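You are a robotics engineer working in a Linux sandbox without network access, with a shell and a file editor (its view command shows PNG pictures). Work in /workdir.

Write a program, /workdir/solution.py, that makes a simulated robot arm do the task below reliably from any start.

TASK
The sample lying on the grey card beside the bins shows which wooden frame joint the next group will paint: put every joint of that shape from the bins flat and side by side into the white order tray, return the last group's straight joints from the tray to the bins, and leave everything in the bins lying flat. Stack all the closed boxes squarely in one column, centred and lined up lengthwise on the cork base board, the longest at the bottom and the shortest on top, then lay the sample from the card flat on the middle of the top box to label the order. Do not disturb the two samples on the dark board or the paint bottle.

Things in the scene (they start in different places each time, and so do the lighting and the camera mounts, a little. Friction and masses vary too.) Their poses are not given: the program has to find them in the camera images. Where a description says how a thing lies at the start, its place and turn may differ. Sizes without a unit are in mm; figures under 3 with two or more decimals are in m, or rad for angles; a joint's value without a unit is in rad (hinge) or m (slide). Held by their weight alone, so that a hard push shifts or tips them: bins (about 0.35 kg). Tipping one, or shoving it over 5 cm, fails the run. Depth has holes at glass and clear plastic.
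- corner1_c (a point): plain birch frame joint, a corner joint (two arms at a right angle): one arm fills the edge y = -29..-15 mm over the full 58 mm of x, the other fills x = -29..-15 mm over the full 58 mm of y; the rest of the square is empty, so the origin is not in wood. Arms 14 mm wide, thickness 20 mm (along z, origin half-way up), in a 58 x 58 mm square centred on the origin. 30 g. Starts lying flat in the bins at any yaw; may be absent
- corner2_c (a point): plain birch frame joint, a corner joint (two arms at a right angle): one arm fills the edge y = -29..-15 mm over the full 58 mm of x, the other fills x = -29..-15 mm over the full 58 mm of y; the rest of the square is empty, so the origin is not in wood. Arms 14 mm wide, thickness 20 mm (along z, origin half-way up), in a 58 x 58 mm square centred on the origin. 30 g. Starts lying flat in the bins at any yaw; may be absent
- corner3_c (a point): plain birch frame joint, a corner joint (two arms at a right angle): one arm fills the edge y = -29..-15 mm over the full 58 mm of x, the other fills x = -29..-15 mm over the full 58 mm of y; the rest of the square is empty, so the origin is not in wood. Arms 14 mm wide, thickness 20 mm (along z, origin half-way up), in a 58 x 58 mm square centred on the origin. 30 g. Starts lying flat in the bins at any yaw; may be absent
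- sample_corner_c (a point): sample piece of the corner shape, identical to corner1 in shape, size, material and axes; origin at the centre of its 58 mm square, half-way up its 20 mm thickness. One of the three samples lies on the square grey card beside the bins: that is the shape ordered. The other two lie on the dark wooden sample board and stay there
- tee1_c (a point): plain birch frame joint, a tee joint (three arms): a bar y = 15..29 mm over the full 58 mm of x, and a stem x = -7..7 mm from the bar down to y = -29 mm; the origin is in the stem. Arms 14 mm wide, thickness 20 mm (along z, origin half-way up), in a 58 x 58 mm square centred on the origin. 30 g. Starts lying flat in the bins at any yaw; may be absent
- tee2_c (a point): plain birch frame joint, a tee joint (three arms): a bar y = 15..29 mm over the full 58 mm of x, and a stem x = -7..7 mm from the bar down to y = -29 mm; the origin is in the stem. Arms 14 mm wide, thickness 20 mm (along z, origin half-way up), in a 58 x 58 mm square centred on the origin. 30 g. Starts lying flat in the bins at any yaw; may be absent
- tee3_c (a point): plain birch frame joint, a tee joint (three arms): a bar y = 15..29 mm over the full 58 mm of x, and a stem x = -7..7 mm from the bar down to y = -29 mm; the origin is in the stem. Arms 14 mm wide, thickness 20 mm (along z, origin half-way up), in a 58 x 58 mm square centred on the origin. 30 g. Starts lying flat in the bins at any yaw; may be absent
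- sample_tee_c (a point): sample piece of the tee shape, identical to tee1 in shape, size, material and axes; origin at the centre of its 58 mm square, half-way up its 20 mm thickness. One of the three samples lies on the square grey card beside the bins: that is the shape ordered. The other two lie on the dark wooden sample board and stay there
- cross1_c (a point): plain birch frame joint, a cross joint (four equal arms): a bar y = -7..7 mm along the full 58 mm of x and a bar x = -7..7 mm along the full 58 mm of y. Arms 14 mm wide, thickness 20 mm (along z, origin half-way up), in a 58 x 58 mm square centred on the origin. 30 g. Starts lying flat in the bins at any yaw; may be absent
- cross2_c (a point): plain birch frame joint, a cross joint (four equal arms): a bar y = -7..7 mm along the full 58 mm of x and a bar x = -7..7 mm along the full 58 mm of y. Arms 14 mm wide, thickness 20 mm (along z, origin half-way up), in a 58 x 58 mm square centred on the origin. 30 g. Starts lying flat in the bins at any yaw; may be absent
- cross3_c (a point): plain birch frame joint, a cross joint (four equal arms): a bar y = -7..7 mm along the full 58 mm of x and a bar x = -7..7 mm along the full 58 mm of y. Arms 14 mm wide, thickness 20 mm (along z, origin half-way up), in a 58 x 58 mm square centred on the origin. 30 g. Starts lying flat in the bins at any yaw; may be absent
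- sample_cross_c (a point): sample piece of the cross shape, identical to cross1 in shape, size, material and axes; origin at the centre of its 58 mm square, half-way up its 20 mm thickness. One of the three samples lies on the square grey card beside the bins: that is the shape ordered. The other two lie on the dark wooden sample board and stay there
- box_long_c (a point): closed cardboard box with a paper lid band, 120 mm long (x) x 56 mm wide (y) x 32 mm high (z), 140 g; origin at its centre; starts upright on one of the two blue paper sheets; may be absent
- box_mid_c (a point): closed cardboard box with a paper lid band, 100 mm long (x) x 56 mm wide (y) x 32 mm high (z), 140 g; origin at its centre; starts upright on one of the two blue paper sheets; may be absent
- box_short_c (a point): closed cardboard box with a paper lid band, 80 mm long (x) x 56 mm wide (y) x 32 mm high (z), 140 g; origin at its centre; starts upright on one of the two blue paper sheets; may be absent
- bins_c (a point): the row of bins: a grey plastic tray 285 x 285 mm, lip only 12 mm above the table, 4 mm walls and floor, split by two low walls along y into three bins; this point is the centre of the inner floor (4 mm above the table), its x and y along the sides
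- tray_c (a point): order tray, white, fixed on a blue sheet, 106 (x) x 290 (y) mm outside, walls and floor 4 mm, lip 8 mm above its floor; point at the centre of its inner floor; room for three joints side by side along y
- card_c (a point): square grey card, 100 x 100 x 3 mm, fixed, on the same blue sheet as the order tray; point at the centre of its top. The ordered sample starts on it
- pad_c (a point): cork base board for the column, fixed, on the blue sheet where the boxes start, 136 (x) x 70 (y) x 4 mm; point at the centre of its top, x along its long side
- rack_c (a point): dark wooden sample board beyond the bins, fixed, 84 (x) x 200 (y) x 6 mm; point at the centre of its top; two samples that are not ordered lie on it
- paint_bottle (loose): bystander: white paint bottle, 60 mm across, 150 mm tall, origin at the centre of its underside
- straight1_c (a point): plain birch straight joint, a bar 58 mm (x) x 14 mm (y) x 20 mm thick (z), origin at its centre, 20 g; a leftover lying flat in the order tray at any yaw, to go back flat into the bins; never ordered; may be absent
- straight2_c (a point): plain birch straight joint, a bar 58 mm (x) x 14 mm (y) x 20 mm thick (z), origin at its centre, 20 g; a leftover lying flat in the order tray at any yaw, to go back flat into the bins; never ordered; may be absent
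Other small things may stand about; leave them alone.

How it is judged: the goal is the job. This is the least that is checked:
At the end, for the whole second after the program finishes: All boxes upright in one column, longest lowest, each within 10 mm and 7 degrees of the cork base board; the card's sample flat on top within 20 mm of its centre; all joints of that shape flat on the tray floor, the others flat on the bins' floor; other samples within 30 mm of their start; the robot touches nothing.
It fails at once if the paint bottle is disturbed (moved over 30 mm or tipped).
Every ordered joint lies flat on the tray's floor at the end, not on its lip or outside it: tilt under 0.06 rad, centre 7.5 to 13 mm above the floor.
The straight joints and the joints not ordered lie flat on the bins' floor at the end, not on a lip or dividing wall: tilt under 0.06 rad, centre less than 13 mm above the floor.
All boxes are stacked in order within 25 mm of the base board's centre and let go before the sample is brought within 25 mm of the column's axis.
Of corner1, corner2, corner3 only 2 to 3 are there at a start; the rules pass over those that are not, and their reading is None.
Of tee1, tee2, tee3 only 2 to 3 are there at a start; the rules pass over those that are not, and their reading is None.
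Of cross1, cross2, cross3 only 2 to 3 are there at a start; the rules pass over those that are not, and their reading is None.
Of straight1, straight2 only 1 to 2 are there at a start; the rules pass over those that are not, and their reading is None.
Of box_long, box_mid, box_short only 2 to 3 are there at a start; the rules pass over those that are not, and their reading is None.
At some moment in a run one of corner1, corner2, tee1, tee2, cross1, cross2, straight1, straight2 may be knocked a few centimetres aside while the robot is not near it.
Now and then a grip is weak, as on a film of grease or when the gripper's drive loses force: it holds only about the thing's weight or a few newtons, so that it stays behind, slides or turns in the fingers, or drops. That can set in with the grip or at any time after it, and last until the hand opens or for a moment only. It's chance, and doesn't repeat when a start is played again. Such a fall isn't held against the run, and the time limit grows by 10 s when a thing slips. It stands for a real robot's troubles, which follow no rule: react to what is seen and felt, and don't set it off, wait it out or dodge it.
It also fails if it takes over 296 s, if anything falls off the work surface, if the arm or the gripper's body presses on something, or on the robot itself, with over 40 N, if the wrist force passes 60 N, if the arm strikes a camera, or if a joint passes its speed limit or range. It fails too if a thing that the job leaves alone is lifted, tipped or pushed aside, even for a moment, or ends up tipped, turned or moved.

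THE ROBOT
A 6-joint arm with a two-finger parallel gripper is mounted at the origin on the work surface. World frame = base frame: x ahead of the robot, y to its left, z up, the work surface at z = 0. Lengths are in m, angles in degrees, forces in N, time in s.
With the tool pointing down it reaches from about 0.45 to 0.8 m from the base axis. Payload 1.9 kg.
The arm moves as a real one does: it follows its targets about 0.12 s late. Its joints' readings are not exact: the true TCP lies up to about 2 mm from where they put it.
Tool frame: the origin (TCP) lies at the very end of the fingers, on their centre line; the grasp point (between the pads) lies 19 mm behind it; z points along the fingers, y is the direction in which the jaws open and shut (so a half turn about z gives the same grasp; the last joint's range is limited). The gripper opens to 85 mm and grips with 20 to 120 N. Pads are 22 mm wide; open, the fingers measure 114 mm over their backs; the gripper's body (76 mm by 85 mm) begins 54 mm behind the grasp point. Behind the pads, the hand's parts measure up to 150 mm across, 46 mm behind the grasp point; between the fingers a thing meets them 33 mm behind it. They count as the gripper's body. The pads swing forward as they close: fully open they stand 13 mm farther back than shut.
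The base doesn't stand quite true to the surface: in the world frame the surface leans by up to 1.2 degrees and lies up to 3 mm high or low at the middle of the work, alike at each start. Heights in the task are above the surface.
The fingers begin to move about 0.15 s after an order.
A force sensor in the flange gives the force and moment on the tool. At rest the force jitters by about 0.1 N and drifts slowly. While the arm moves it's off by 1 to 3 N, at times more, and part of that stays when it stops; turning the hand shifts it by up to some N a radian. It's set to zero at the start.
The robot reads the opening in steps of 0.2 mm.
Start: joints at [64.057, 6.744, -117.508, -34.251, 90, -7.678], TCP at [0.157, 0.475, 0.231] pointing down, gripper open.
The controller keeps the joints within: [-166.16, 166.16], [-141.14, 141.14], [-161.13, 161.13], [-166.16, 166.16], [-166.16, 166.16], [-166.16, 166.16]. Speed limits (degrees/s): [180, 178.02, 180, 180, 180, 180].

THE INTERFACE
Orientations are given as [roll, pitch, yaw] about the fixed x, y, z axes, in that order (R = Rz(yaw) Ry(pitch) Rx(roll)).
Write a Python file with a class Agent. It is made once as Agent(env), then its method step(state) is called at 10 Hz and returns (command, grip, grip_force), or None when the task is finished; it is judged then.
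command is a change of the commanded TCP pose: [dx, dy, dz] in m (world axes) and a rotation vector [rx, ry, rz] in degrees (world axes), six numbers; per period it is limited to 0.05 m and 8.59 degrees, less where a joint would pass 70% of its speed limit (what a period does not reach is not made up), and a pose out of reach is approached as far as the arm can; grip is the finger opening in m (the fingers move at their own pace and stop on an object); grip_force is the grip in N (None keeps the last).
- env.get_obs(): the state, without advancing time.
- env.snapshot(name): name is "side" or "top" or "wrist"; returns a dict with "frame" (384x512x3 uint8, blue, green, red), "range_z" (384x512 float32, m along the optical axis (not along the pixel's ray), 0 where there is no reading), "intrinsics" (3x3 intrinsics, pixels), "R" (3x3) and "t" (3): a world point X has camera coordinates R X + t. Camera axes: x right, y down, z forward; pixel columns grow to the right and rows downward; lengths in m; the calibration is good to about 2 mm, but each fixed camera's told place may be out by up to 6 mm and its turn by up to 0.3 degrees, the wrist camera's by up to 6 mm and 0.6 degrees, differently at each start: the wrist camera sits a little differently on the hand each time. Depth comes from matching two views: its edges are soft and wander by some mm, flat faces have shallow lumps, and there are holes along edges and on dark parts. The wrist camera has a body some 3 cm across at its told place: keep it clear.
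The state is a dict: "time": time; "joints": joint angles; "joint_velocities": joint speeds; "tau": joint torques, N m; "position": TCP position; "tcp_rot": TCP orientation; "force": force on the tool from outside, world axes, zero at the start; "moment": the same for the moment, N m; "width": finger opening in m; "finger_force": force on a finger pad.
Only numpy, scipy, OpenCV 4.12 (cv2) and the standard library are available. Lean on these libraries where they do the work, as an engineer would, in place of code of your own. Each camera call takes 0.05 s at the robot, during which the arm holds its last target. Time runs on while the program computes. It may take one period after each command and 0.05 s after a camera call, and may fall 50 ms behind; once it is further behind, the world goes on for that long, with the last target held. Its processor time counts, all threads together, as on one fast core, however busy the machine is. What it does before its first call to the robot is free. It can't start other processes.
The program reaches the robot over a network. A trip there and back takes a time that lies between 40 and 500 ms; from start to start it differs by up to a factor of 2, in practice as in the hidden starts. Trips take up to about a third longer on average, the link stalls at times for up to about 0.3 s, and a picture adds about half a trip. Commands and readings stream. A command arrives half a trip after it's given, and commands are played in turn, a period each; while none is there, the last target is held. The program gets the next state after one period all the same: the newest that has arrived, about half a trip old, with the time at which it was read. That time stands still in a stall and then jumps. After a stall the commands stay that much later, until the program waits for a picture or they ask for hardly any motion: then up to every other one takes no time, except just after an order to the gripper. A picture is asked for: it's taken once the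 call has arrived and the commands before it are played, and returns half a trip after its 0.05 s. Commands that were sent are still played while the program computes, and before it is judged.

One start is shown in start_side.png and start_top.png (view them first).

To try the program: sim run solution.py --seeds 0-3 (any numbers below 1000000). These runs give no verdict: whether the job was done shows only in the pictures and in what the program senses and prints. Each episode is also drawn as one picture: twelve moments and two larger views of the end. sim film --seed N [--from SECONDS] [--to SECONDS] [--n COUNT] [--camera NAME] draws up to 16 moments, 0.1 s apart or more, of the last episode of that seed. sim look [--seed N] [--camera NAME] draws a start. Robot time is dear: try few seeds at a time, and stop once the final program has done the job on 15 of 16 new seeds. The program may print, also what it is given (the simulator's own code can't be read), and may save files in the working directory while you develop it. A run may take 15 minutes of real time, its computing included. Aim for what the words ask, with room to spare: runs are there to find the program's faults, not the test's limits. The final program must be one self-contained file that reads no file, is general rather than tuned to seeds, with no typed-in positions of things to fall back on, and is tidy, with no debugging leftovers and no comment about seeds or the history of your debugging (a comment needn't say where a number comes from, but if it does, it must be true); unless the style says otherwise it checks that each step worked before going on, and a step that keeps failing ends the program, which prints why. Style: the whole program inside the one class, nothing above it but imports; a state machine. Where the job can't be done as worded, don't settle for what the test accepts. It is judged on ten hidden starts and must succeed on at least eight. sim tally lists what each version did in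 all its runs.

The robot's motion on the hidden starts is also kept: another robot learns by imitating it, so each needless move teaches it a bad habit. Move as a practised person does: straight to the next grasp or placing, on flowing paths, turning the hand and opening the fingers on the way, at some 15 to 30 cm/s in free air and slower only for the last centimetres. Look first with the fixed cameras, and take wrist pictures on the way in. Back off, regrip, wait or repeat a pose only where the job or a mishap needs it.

View /workdir/start_side.png

View /workdir/start_top.png

```bash
cd /workdir; ls -la; sim --help; sim run --help; sim film --help; sim look --help; nproc; python3 -V
```

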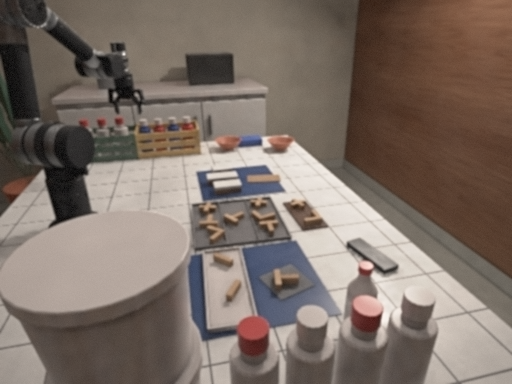

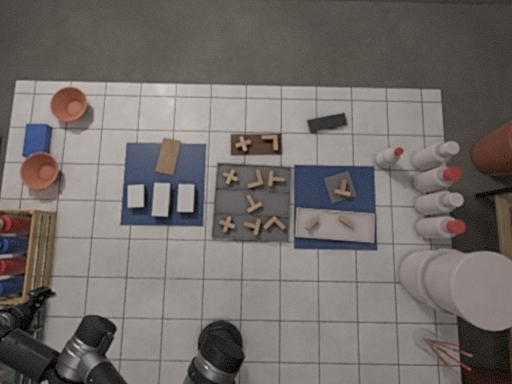

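```text
total 532
drwxr-xr-x  3 agent agent   4096 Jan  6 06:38 .
drwxr-xr-x 23 root  root    4096 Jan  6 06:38 ..
drwxr-xr-x  2 agent agent   4096 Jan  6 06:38 pics
-rw-r--r--  1 agent agent 258020 Jan  1  1970 start_side.png
-rw-r--r--  1 agent agent 272215 Jan  1  1970 start_top.png
usage: sim [-h] {run,look,film,tally} ...

positional arguments:
  {run,look,film,tally}

options:
  -h, --help            show this help message and exit
usage: sim run [-h] [--seeds SEEDS] [--film] program

positional arguments:
  program

options:
  -h, --help     show this help message and exit
  --seeds SEEDS
  --film
usage: sim film [-h] [--seed SEED] [--from START] [--to STOP] [--n N]
                [--camera CAMERA]

options:
  -h, --help       show this help message and exit
  --seed SEED
  --from START
  --to STOP
  --n N
  --camera CAMERA
usage: sim look [-h] [--seed SEED] [--camera CAMERA]

options:
  -h, --help       show this help message and exit
  --seed SEED
  --camera CAMERA
4
Python 3.13.15
```

```bash
cd /workdir; mkdir -p dev data; cat > dev/probe.py <<'E'
import numpy as np, pickle, time
class Agent:
    def __init__(s, env):
        s.env=env; s.n=0
    def step(s, st):
        print(st)
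        d={k:s.env.snapshot(k) for k in ('top','side','wrist')}
        d['st']=st
        print(s.env.get_obs()['time'])
        for k in ('top','side','wrist'):
            print(k,d[k]['intrinsics'],d[k]['R'],-d[k]['R'].T@d[k]['t'], d[k].keys())
        pickle.dump(d,open('/workdir/data/start_%d.pkl'%(time.time()*1000),'wb'))
        return None
E
time sim run dev/probe.py --seeds 0-1; ls -la data pics; sim tally
```

```text
seed 0: ran (1.68 s)
  peaks (forces smoothed over 0.04 s; joint_speed as a share of its limit): {'wrist_N': 0.01, 'joint_speed': 0.0}
  printed:
    {'time': 0.0, 'joints': array([  64.05595796,    6.77235161, -117.53506525,  -34.23756345,
             90.0001026 ,   -7.67822862]), 'joint_velocities': array([ 0.02617281, -0.01597409, -0.06943108, -0.0450292 , -0.04734819,
           -0.00582923]), 'tau': array([ 2.52543049e-01, -1.83205514e+01,  1.84508476e+01, -4.45821182e+00,
           -4.70006236e-03,  2.43223320e-02]), 'position': array([0.15658806, 0.47458526, 0.23079014]), 'tcp_rot': array([-1.79990565e+02,  6.92133937e-02,  7.17341922e+01]), 'force': array([0., 0., 0.]), 'moment': array([-5.52219467e-05, -7.76990432e-04,  4.70009593e-04]), 'finger_force': 0.0, 'width': 0.08547}
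    0.3583
    top [[317.12574385   0.         253.24301607]
     [  0.         317.12574385 188.15687046]
     [  0.           0.           1.        ]] [[-0.00738013 -0.99986679  0.01455808]
     [-0.98549549  0.00480418 -0.16963359]
     [ 0.16954105 -0.01559884 -0.98539967]] [ 0.37652371 -0.08018223  1.16958565] dict_keys(['frame', 'range_z', 'intrinsics', 'R', 't'])
    side [[354.03651086   0.         257.08696998]
     [  0.         354.03651086 200.20913829]
     [  0.           0.           1.        ]] [[ 0.97794526 -0.20797124  0.01926199]
     [-0.07949077 -0.45589443 -0.88647701]
     [ 0.19314316  0.86539484 -0.46237159]] [ 0.35218793 -1.08404239  0.57175465] dict_keys(['frame', 'range_z', 'intrinsics', 'R', 't'])
    wrist [[316.50919217   0.         259.06292554]
     [  0.         316.50919217 188.4786146 ]
     [  0.           0.           1.        ]] [[ 0.94976204 -0.31297096 -0.00111384]
     [-0.30041077 -0.9126327   0.27722722]
     [-0.08778059 -0.26296528 -0.96080374]] [0.16959188 0.54327102 0.37364282] dict_keys(['frame', 'range_z', 'intrinsics', 'R', 't'])
seed 1: ran (1.67 s)
  peaks (forces smoothed over 0.04 s; joint_speed as a share of its limit): {'wrist_N': 0.01, 'joint_speed': 0.0}
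  printed:
    {'time': 0.0, 'joints': array([  64.05623436,    6.77260491, -117.53545072,  -34.23783858,
             90.00018068,   -7.67749753]), 'joint_velocities': array([-0.01453697,  0.01272346, -0.06074838, -0.02297826,  0.06593441,
            0.04553716]), 'tau': array([  0.2657246 , -18.4002602 ,  18.48093249,  -4.44918471,
             0.06247018,   0.05661352]), 'position': array([0.15658477, 0.47458465, 0.23078593]), 'tcp_rot': array([-1.79990440e+02,  6.95634690e-02,  7.17337376e+01]), 'force': array([0., 0., 0.]), 'moment': array([0.00900576, 0.00600349, 0.00339347]), 'finger_force': 0.0, 'width': 0.08547}
    0.35
    top [[317.12574385   0.         253.24301607]
     [  0.         317.12574385 188.15687046]
     [  0.           0.           1.        ]] [[-0.02027104 -0.99974811  0.00963299]
     [-0.98398694  0.01824306 -0.17730449]
     [ 0.1770841  -0.01307288 -0.9841089 ]] [ 0.35794656 -0.06965175  1.19100788] dict_keys(['frame', 'range_z', 'intrinsics', 'R', 't'])
    side [[354.03651086   0.         257.08696998]
     [  0.         354.03651086 200.20913829]
     [  0.           0.           1.        ]] [[ 0.97460811 -0.22353113 -0.01314756]
     [-0.11757834 -0.46091076 -0.87962299]
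     [ 0.19056327  0.85883357 -0.47548978]] [ 0.35126616 -1.06917714  0.58705185] dict_keys(['frame', 'range_z', 'intrinsics', 'R', 't'])
    wrist [[316.50919217   0.         259.06292554]
     [  0.         316.50919217 188.4786146 ]
     [  0.           0.           1.        ]] [[ 0.94976204 -0.31297097 -0.00111376]
     [-0.30041081 -0.91263271  0.27722714]
     [-0.0877805  -0.26296523 -0.96080376]] [0.16959358 0.54327018 0.37364044] dict_keys(['frame', 'range_z', 'intrinsics', 'R', 't'])
2 run
data:
total 8080
drwxr-xr-x 2 agent agent    4096 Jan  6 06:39 .
drwxr-xr-x 5 agent agent    4096 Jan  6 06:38 ..
-rw-r--r-- 1 agent agent 4130708 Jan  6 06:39 start_1799217546062.pkl
-rw-r--r-- 1 agent agent 4130708 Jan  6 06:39 start_1799217546803.pkl

pics:
total 8
drwxr-xr-x 2 agent agent 4096 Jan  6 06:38 .
drwxr-xr-x 5 agent agent 4096 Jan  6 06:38 ..
version 1, dev/probe.py: 2 runs, on seeds 0-1; peak wrist force 0 N, highest fall 0 mm, largest shift of a thing to be left alone 0 mm
The program as it stands hasn't run.

real	0m22.620s
user	0m0.051s
sys	0m0.040s
```

```bash
cd /workdir; python3 -c "import matplotlib; print(matplotlib.__version__)"; python3 -c "import scipy,cv2,numpy;print(scipy.__version__,cv2.__version__,numpy.__version__)"; ls pics; cat > dev/v.py <<'E'
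import pickle,glob,cv2,numpy as np
fs=sorted(glob.glob('data/start_*.pkl'))
d=pickle.load(open(fs[0],'rb'))
def pts(s):
    K=s['intrinsics'];z=s['range_z'];v,u=np.mgrid[:384,:512]
    P=np.stack([(u-K[0,2])/K[0,0]*z,(v-K[1,2])/K[1,1]*z,z],-1)
    return (P-s['t'])@s['R']
s=d['top'];P=pts(s)
h=cv2.applyColorMap(np.clip((P[...,2]+.015)/.06*255,0,255).astype('u1'),cv2.COLORMAP_TURBO);h[s['range_z']==0]=0
c=lambda a:cv2.resize(a[110:270,100:400],None,fx=5,fy=5,interpolation=cv2.INTER_CUBIC)
cv2.imwrite('pics/a.png',np.vstack([c(s['frame']),c(h)]))
s=d['wrist'];P=pts(s)
h=cv2.applyColorMap(np.clip((P[...,2]+.015)/.06*255,0,255).astype('u1'),cv2.COLORMAP_TURBO);h[s['range_z']==0]=0
cv2.imwrite('pics/b.png',np.hstack([s['frame'],h]))
E
python3 dev/v.py
```

View /workdir/pics/a.png

View /workdir/pics/b.png

```text
1.16.1 4.12.0 2.3.5
Traceback (most recent call last):
  File "<string>", line 1, in <module>
    import matplotlib; print(matplotlib.__version__)
    ^^^^^^^^^^^^^^^^^
ModuleNotFoundError: No module named 'matplotlib'
```

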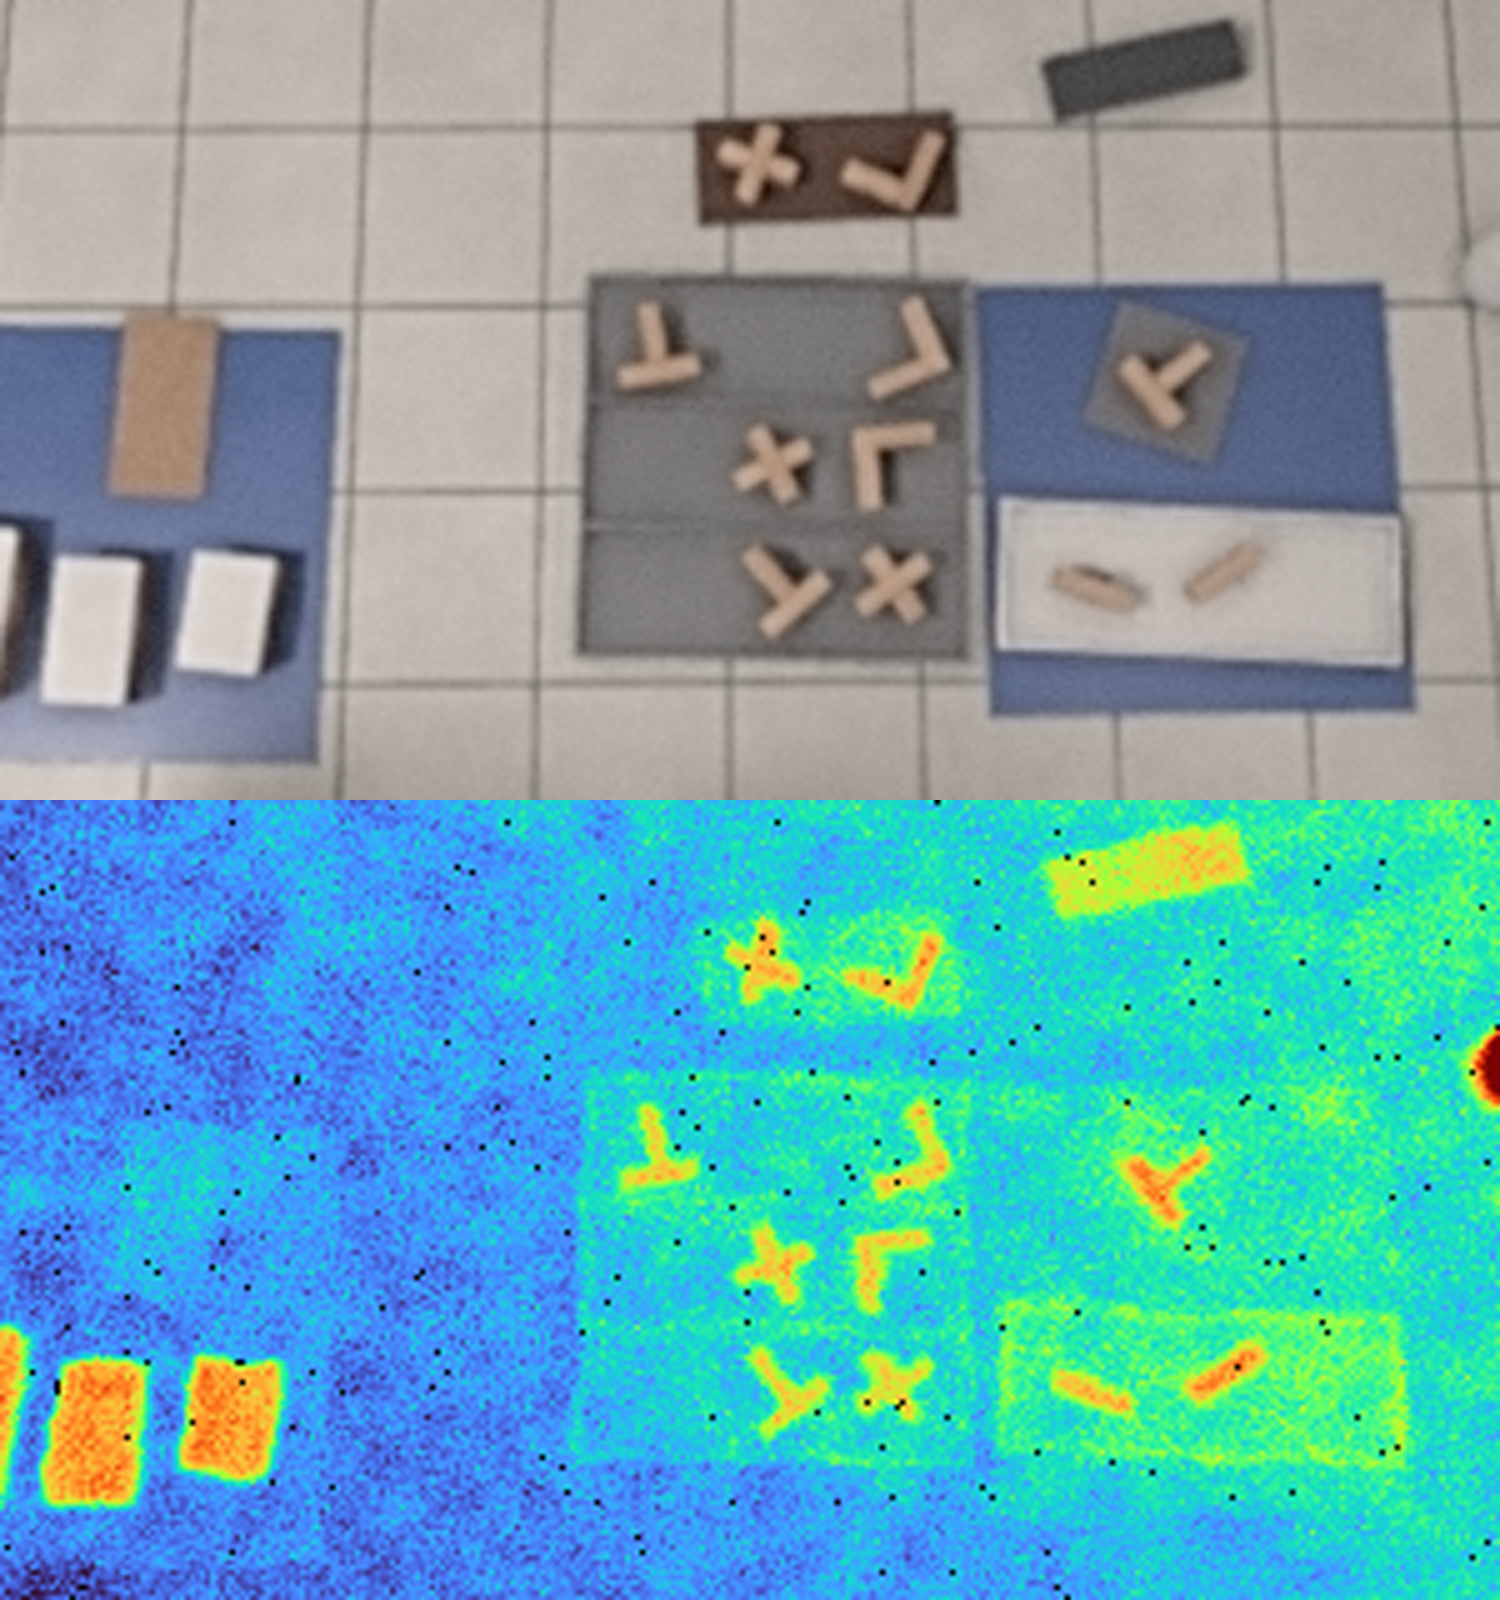

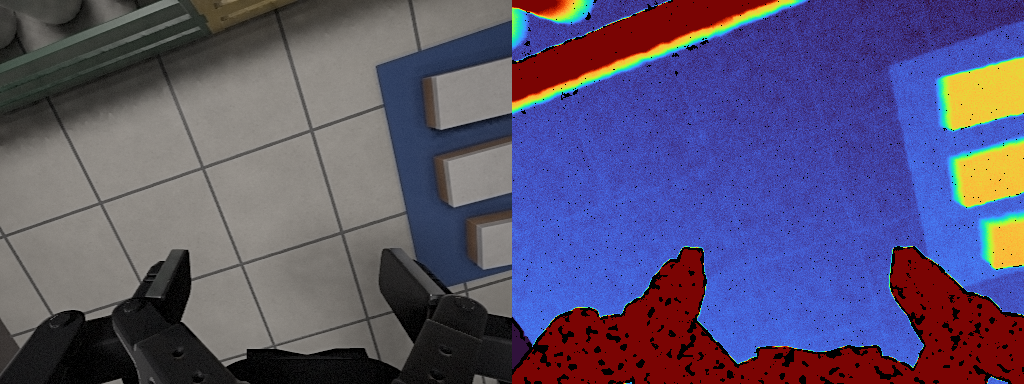

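```bash
cd /workdir; time sim look --seed 2 --camera top; ls pics; sim run dev/probe.py --seeds 2-13 | grep -E "^seed|^    [0-9]"; cat > dev/v2.py <<'E'
import pickle,glob,cv2,numpy as np
fs=sorted(glob.glob('data/start_*.pkl'))
ims=[cv2.resize(pickle.load(open(f,'rb'))['top']['frame'][90:280,70:450],None,fx=1.7,fy=1.7,interpolation=cv2.INTER_CUBIC) for f in fs]
while len(ims)%3: ims.append(ims[0]*0)
cv2.imwrite('pics/a.png',np.vstack([np.hstack(ims[i:i+3]) for i in range(0,len(ims),3)]))
E
python3 dev/v2.py
```

View /workdir/pics/a.png

```text
picture: /workdir/pics/look_1.png
a.png
b.png
look_1.png
seed 2: ran (1.77 s)
    0.4417
seed 3: ran (1.69 s)
    0.3667
seed 4: ran (1.66 s)
    0.3333
seed 5: ran (1.82 s)
    0.4833
seed 6: ran (1.7 s)
    0.375
seed 7: ran (1.73 s)
    0.4
seed 8: ran (1.66 s)
    0.3417
seed 9: ran (1.65 s)
    0.325
seed 10: ran (1.72 s)
    0.3833
seed 11: ran (1.83 s)
    0.5
seed 12: ran (1.64 s)
    0.325
seed 13: ran (1.66 s)
    0.3417

real	0m7.722s
user	0m0.069s
sys	0m0.058s
```

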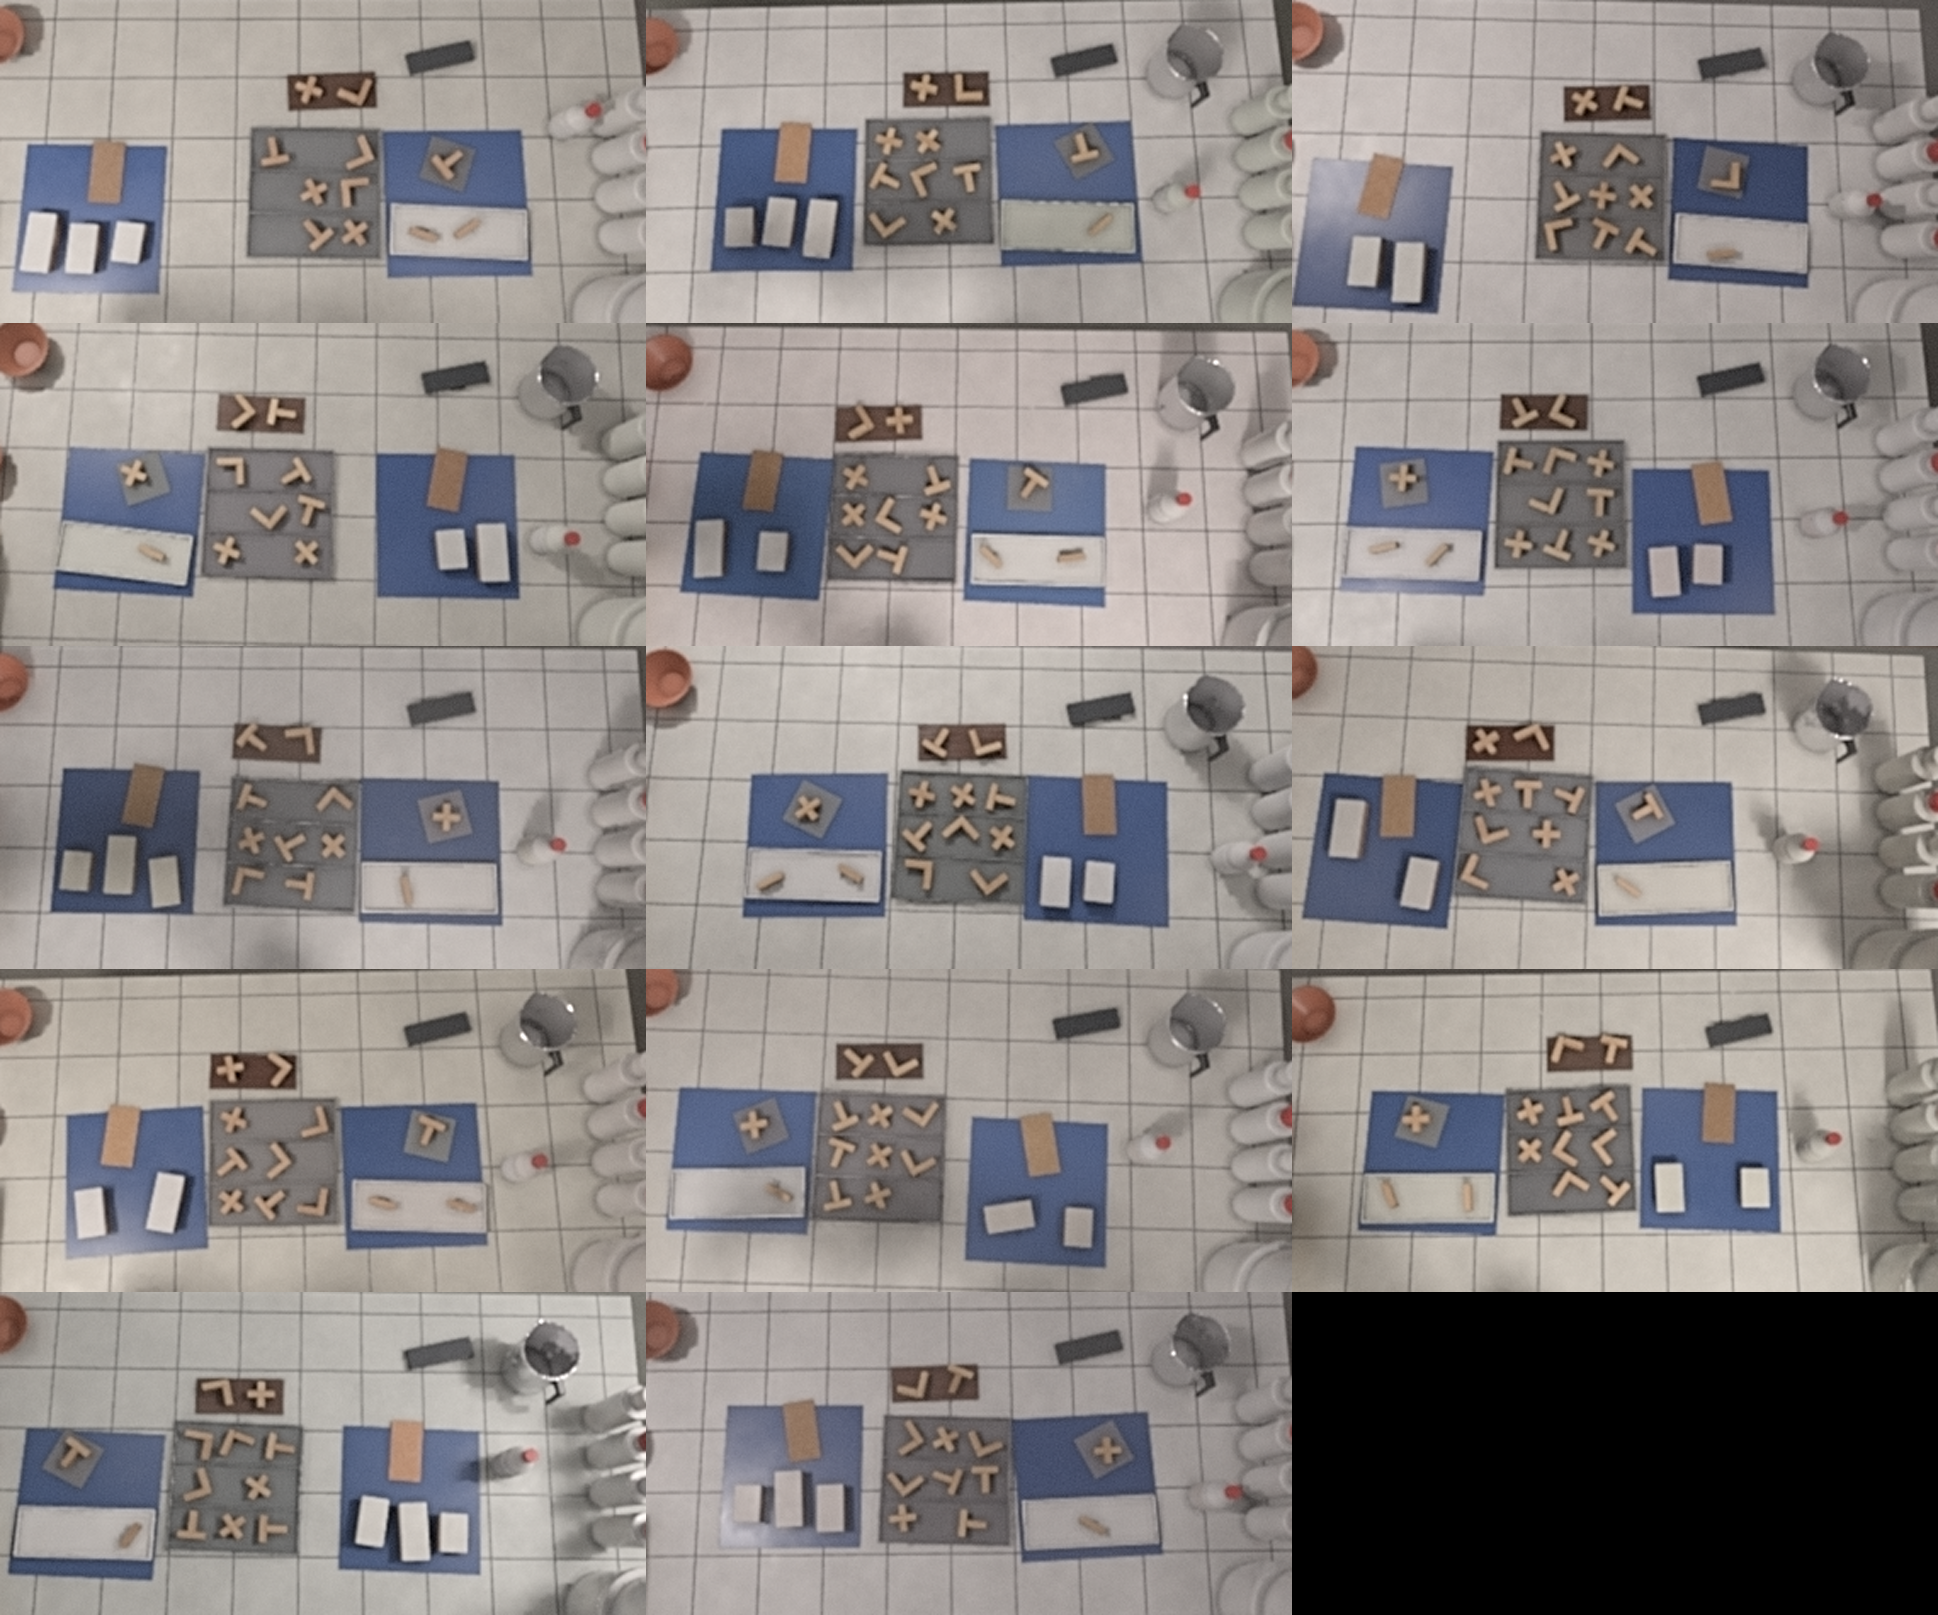

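```bash
cd /workdir; cat > dev/v3.py <<'E'
import pickle,glob,cv2,numpy as np
from scipy.spatial.transform import Rotation as Ro
fs=sorted(glob.glob('data/start_*.pkl'))
ims=[]
for f in fs[:6]:
    d=pickle.load(open(f,'rb'));s=d['wrist'];st=d['st']
    Rt=Ro.from_euler('xyz',st['tcp_rot'],degrees=True).as_matrix()
    print(Rt.T@(-s['R'].T@s['t']-st['position']), Ro.from_matrix(Rt.T@s['R'].T).as_euler('xyz',degrees=True))
    im=cv2.resize((255*(s['frame'][220:350,120:460]/255.)**.6).astype('u1'),None,fx=3,fy=3,interpolation=cv2.INTER_CUBIC)
    for x in(-.011,.011):
      for y in(-.0427,.0427):
        for z in (-.013,-.05):
          c=s['R']@(Rt@[x,y,z]+st['position'])+s['t'];u=(s['intrinsics']@c/c[2])[:2]
          cv2.circle(im,tuple(np.round((u-[120,220]+.5)*3-.5).astype(int)),3,(0,0,255),-1)
    z=s['range_z'][220:350,120:460]
    h=cv2.applyColorMap(np.clip((z-.09)/.08*255,0,255).astype('u1'),cv2.COLORMAP_TURBO);h[z==0]=0
    ims.append(np.hstack([im,cv2.resize(h,None,fx=3,fy=3,interpolation=0)]))
cv2.imwrite('pics/a.png',np.vstack(ims[:4]))
E
python3 dev/v3.py
cat > dev/scan.py <<'E'
import numpy as np, pickle, time
from scipy.spatial.transform import Rotation as Ro
class Agent:
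    def __init__(s, env):
        s.env=env; s.g=s.run(); s.log=[]; s.pics=[]; s.w=.085
    def step(s, st):
        s.st=st; s.log.append((st,getattr(s,'p',None),getattr(s,'yaw',None),s.w))
        c=next(s.g,None)
        if c is None:
            pickle.dump((s.log,s.pics),open('/workdir/data/scan_%d.pkl'%(time.time()*1000),'wb')); return None
        return c,s.w,40
    def pic(s,n,tag):
        d=s.env.snapshot(n); d['st']=s.env.get_obs(); d['name']=n; d['tag']=tag; s.pics.append(d)
    def go(s,p,yaw,at=()):
        p0,y0=s.p.copy(),s.yaw; p=np.array(p)
        n=int(max(np.linalg.norm(p-p0)/.018,abs(yaw-y0)/5,4))+1
        for i in range(1,n+1):
            a=i/n;a=a*a*(3-2*a); q=p0+(p-p0)*a; y=y0+(yaw-y0)*a
            c=[*(q-s.p),0,0,y-s.yaw]; s.p,s.yaw=q,y
            yield c
            if n-i in at: s.pic('wrist','move%d'%(n-i))
    def rest(s):
        for i in range(5): yield [0]*6
        s.pic('wrist','rest'); s.pic('top','rest')
    def run(s):
        s.p=s.st['position'].copy(); s.yaw=s.st['tcp_rot'][2]
        s.pic('top','start'); s.pic('wrist','start')
        yield from s.go([.53,.33,.12],0,(5,)); yield from s.rest()
        s.w=.032
        yield from s.go([.60,0,.11],0,(7,3)); yield from s.rest()
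        yield from s.go([.60,0,.11],-90); yield from s.rest()
        yield from s.go([.60,0,.11],90); yield from s.rest()
        s.w=.05
        yield from s.go([.55,-.28,.10],0,(5,)); yield from s.rest()
        s.w=.014
        yield from s.go([.74,-.28,.10],0); yield from s.rest()
        s.w=.07
        yield from s.go([.72,.35,.16],0); yield from s.rest()
E
time sim run dev/scan.py --seeds 1-1; ls pics
```

View /workdir/pics/a.png

```text
[ 0.06912798 -0.00920283 -0.14293478] [-1.60255871e+01 -5.43501428e-02  8.99724930e+01]
[ 0.06912839 -0.00919888 -0.14293701] [-1.60252326e+01 -5.42197527e-02  8.99720385e+01]
[ 0.06913119 -0.00918659 -0.14293724] [-1.60251265e+01 -5.45211397e-02  8.99721850e+01]
[ 0.06912987 -0.00919528 -0.14293879] [-1.60250220e+01 -5.38232423e-02  8.99722770e+01]
[ 0.06912763 -0.00920048 -0.14293787] [-1.60248921e+01 -5.41155683e-02  8.99722678e+01]
[ 0.06913192 -0.0091884  -0.14293473] [-1.60257669e+01 -5.41867158e-02  8.99726695e+01]
seed 1: ran (23.77 s)
  peaks (forces smoothed over 0.04 s; joint_speed as a share of its limit): {'wrist_N': 1.73, 'joint_speed': 0.4}
seed 1 drawn, picture: /workdir/pics/film_15_1.png
1 run
a.png
b.png
film_15_1.png
look_1.png

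real	1m20.290s
user	0m0.035s
sys	0m0.019s
```

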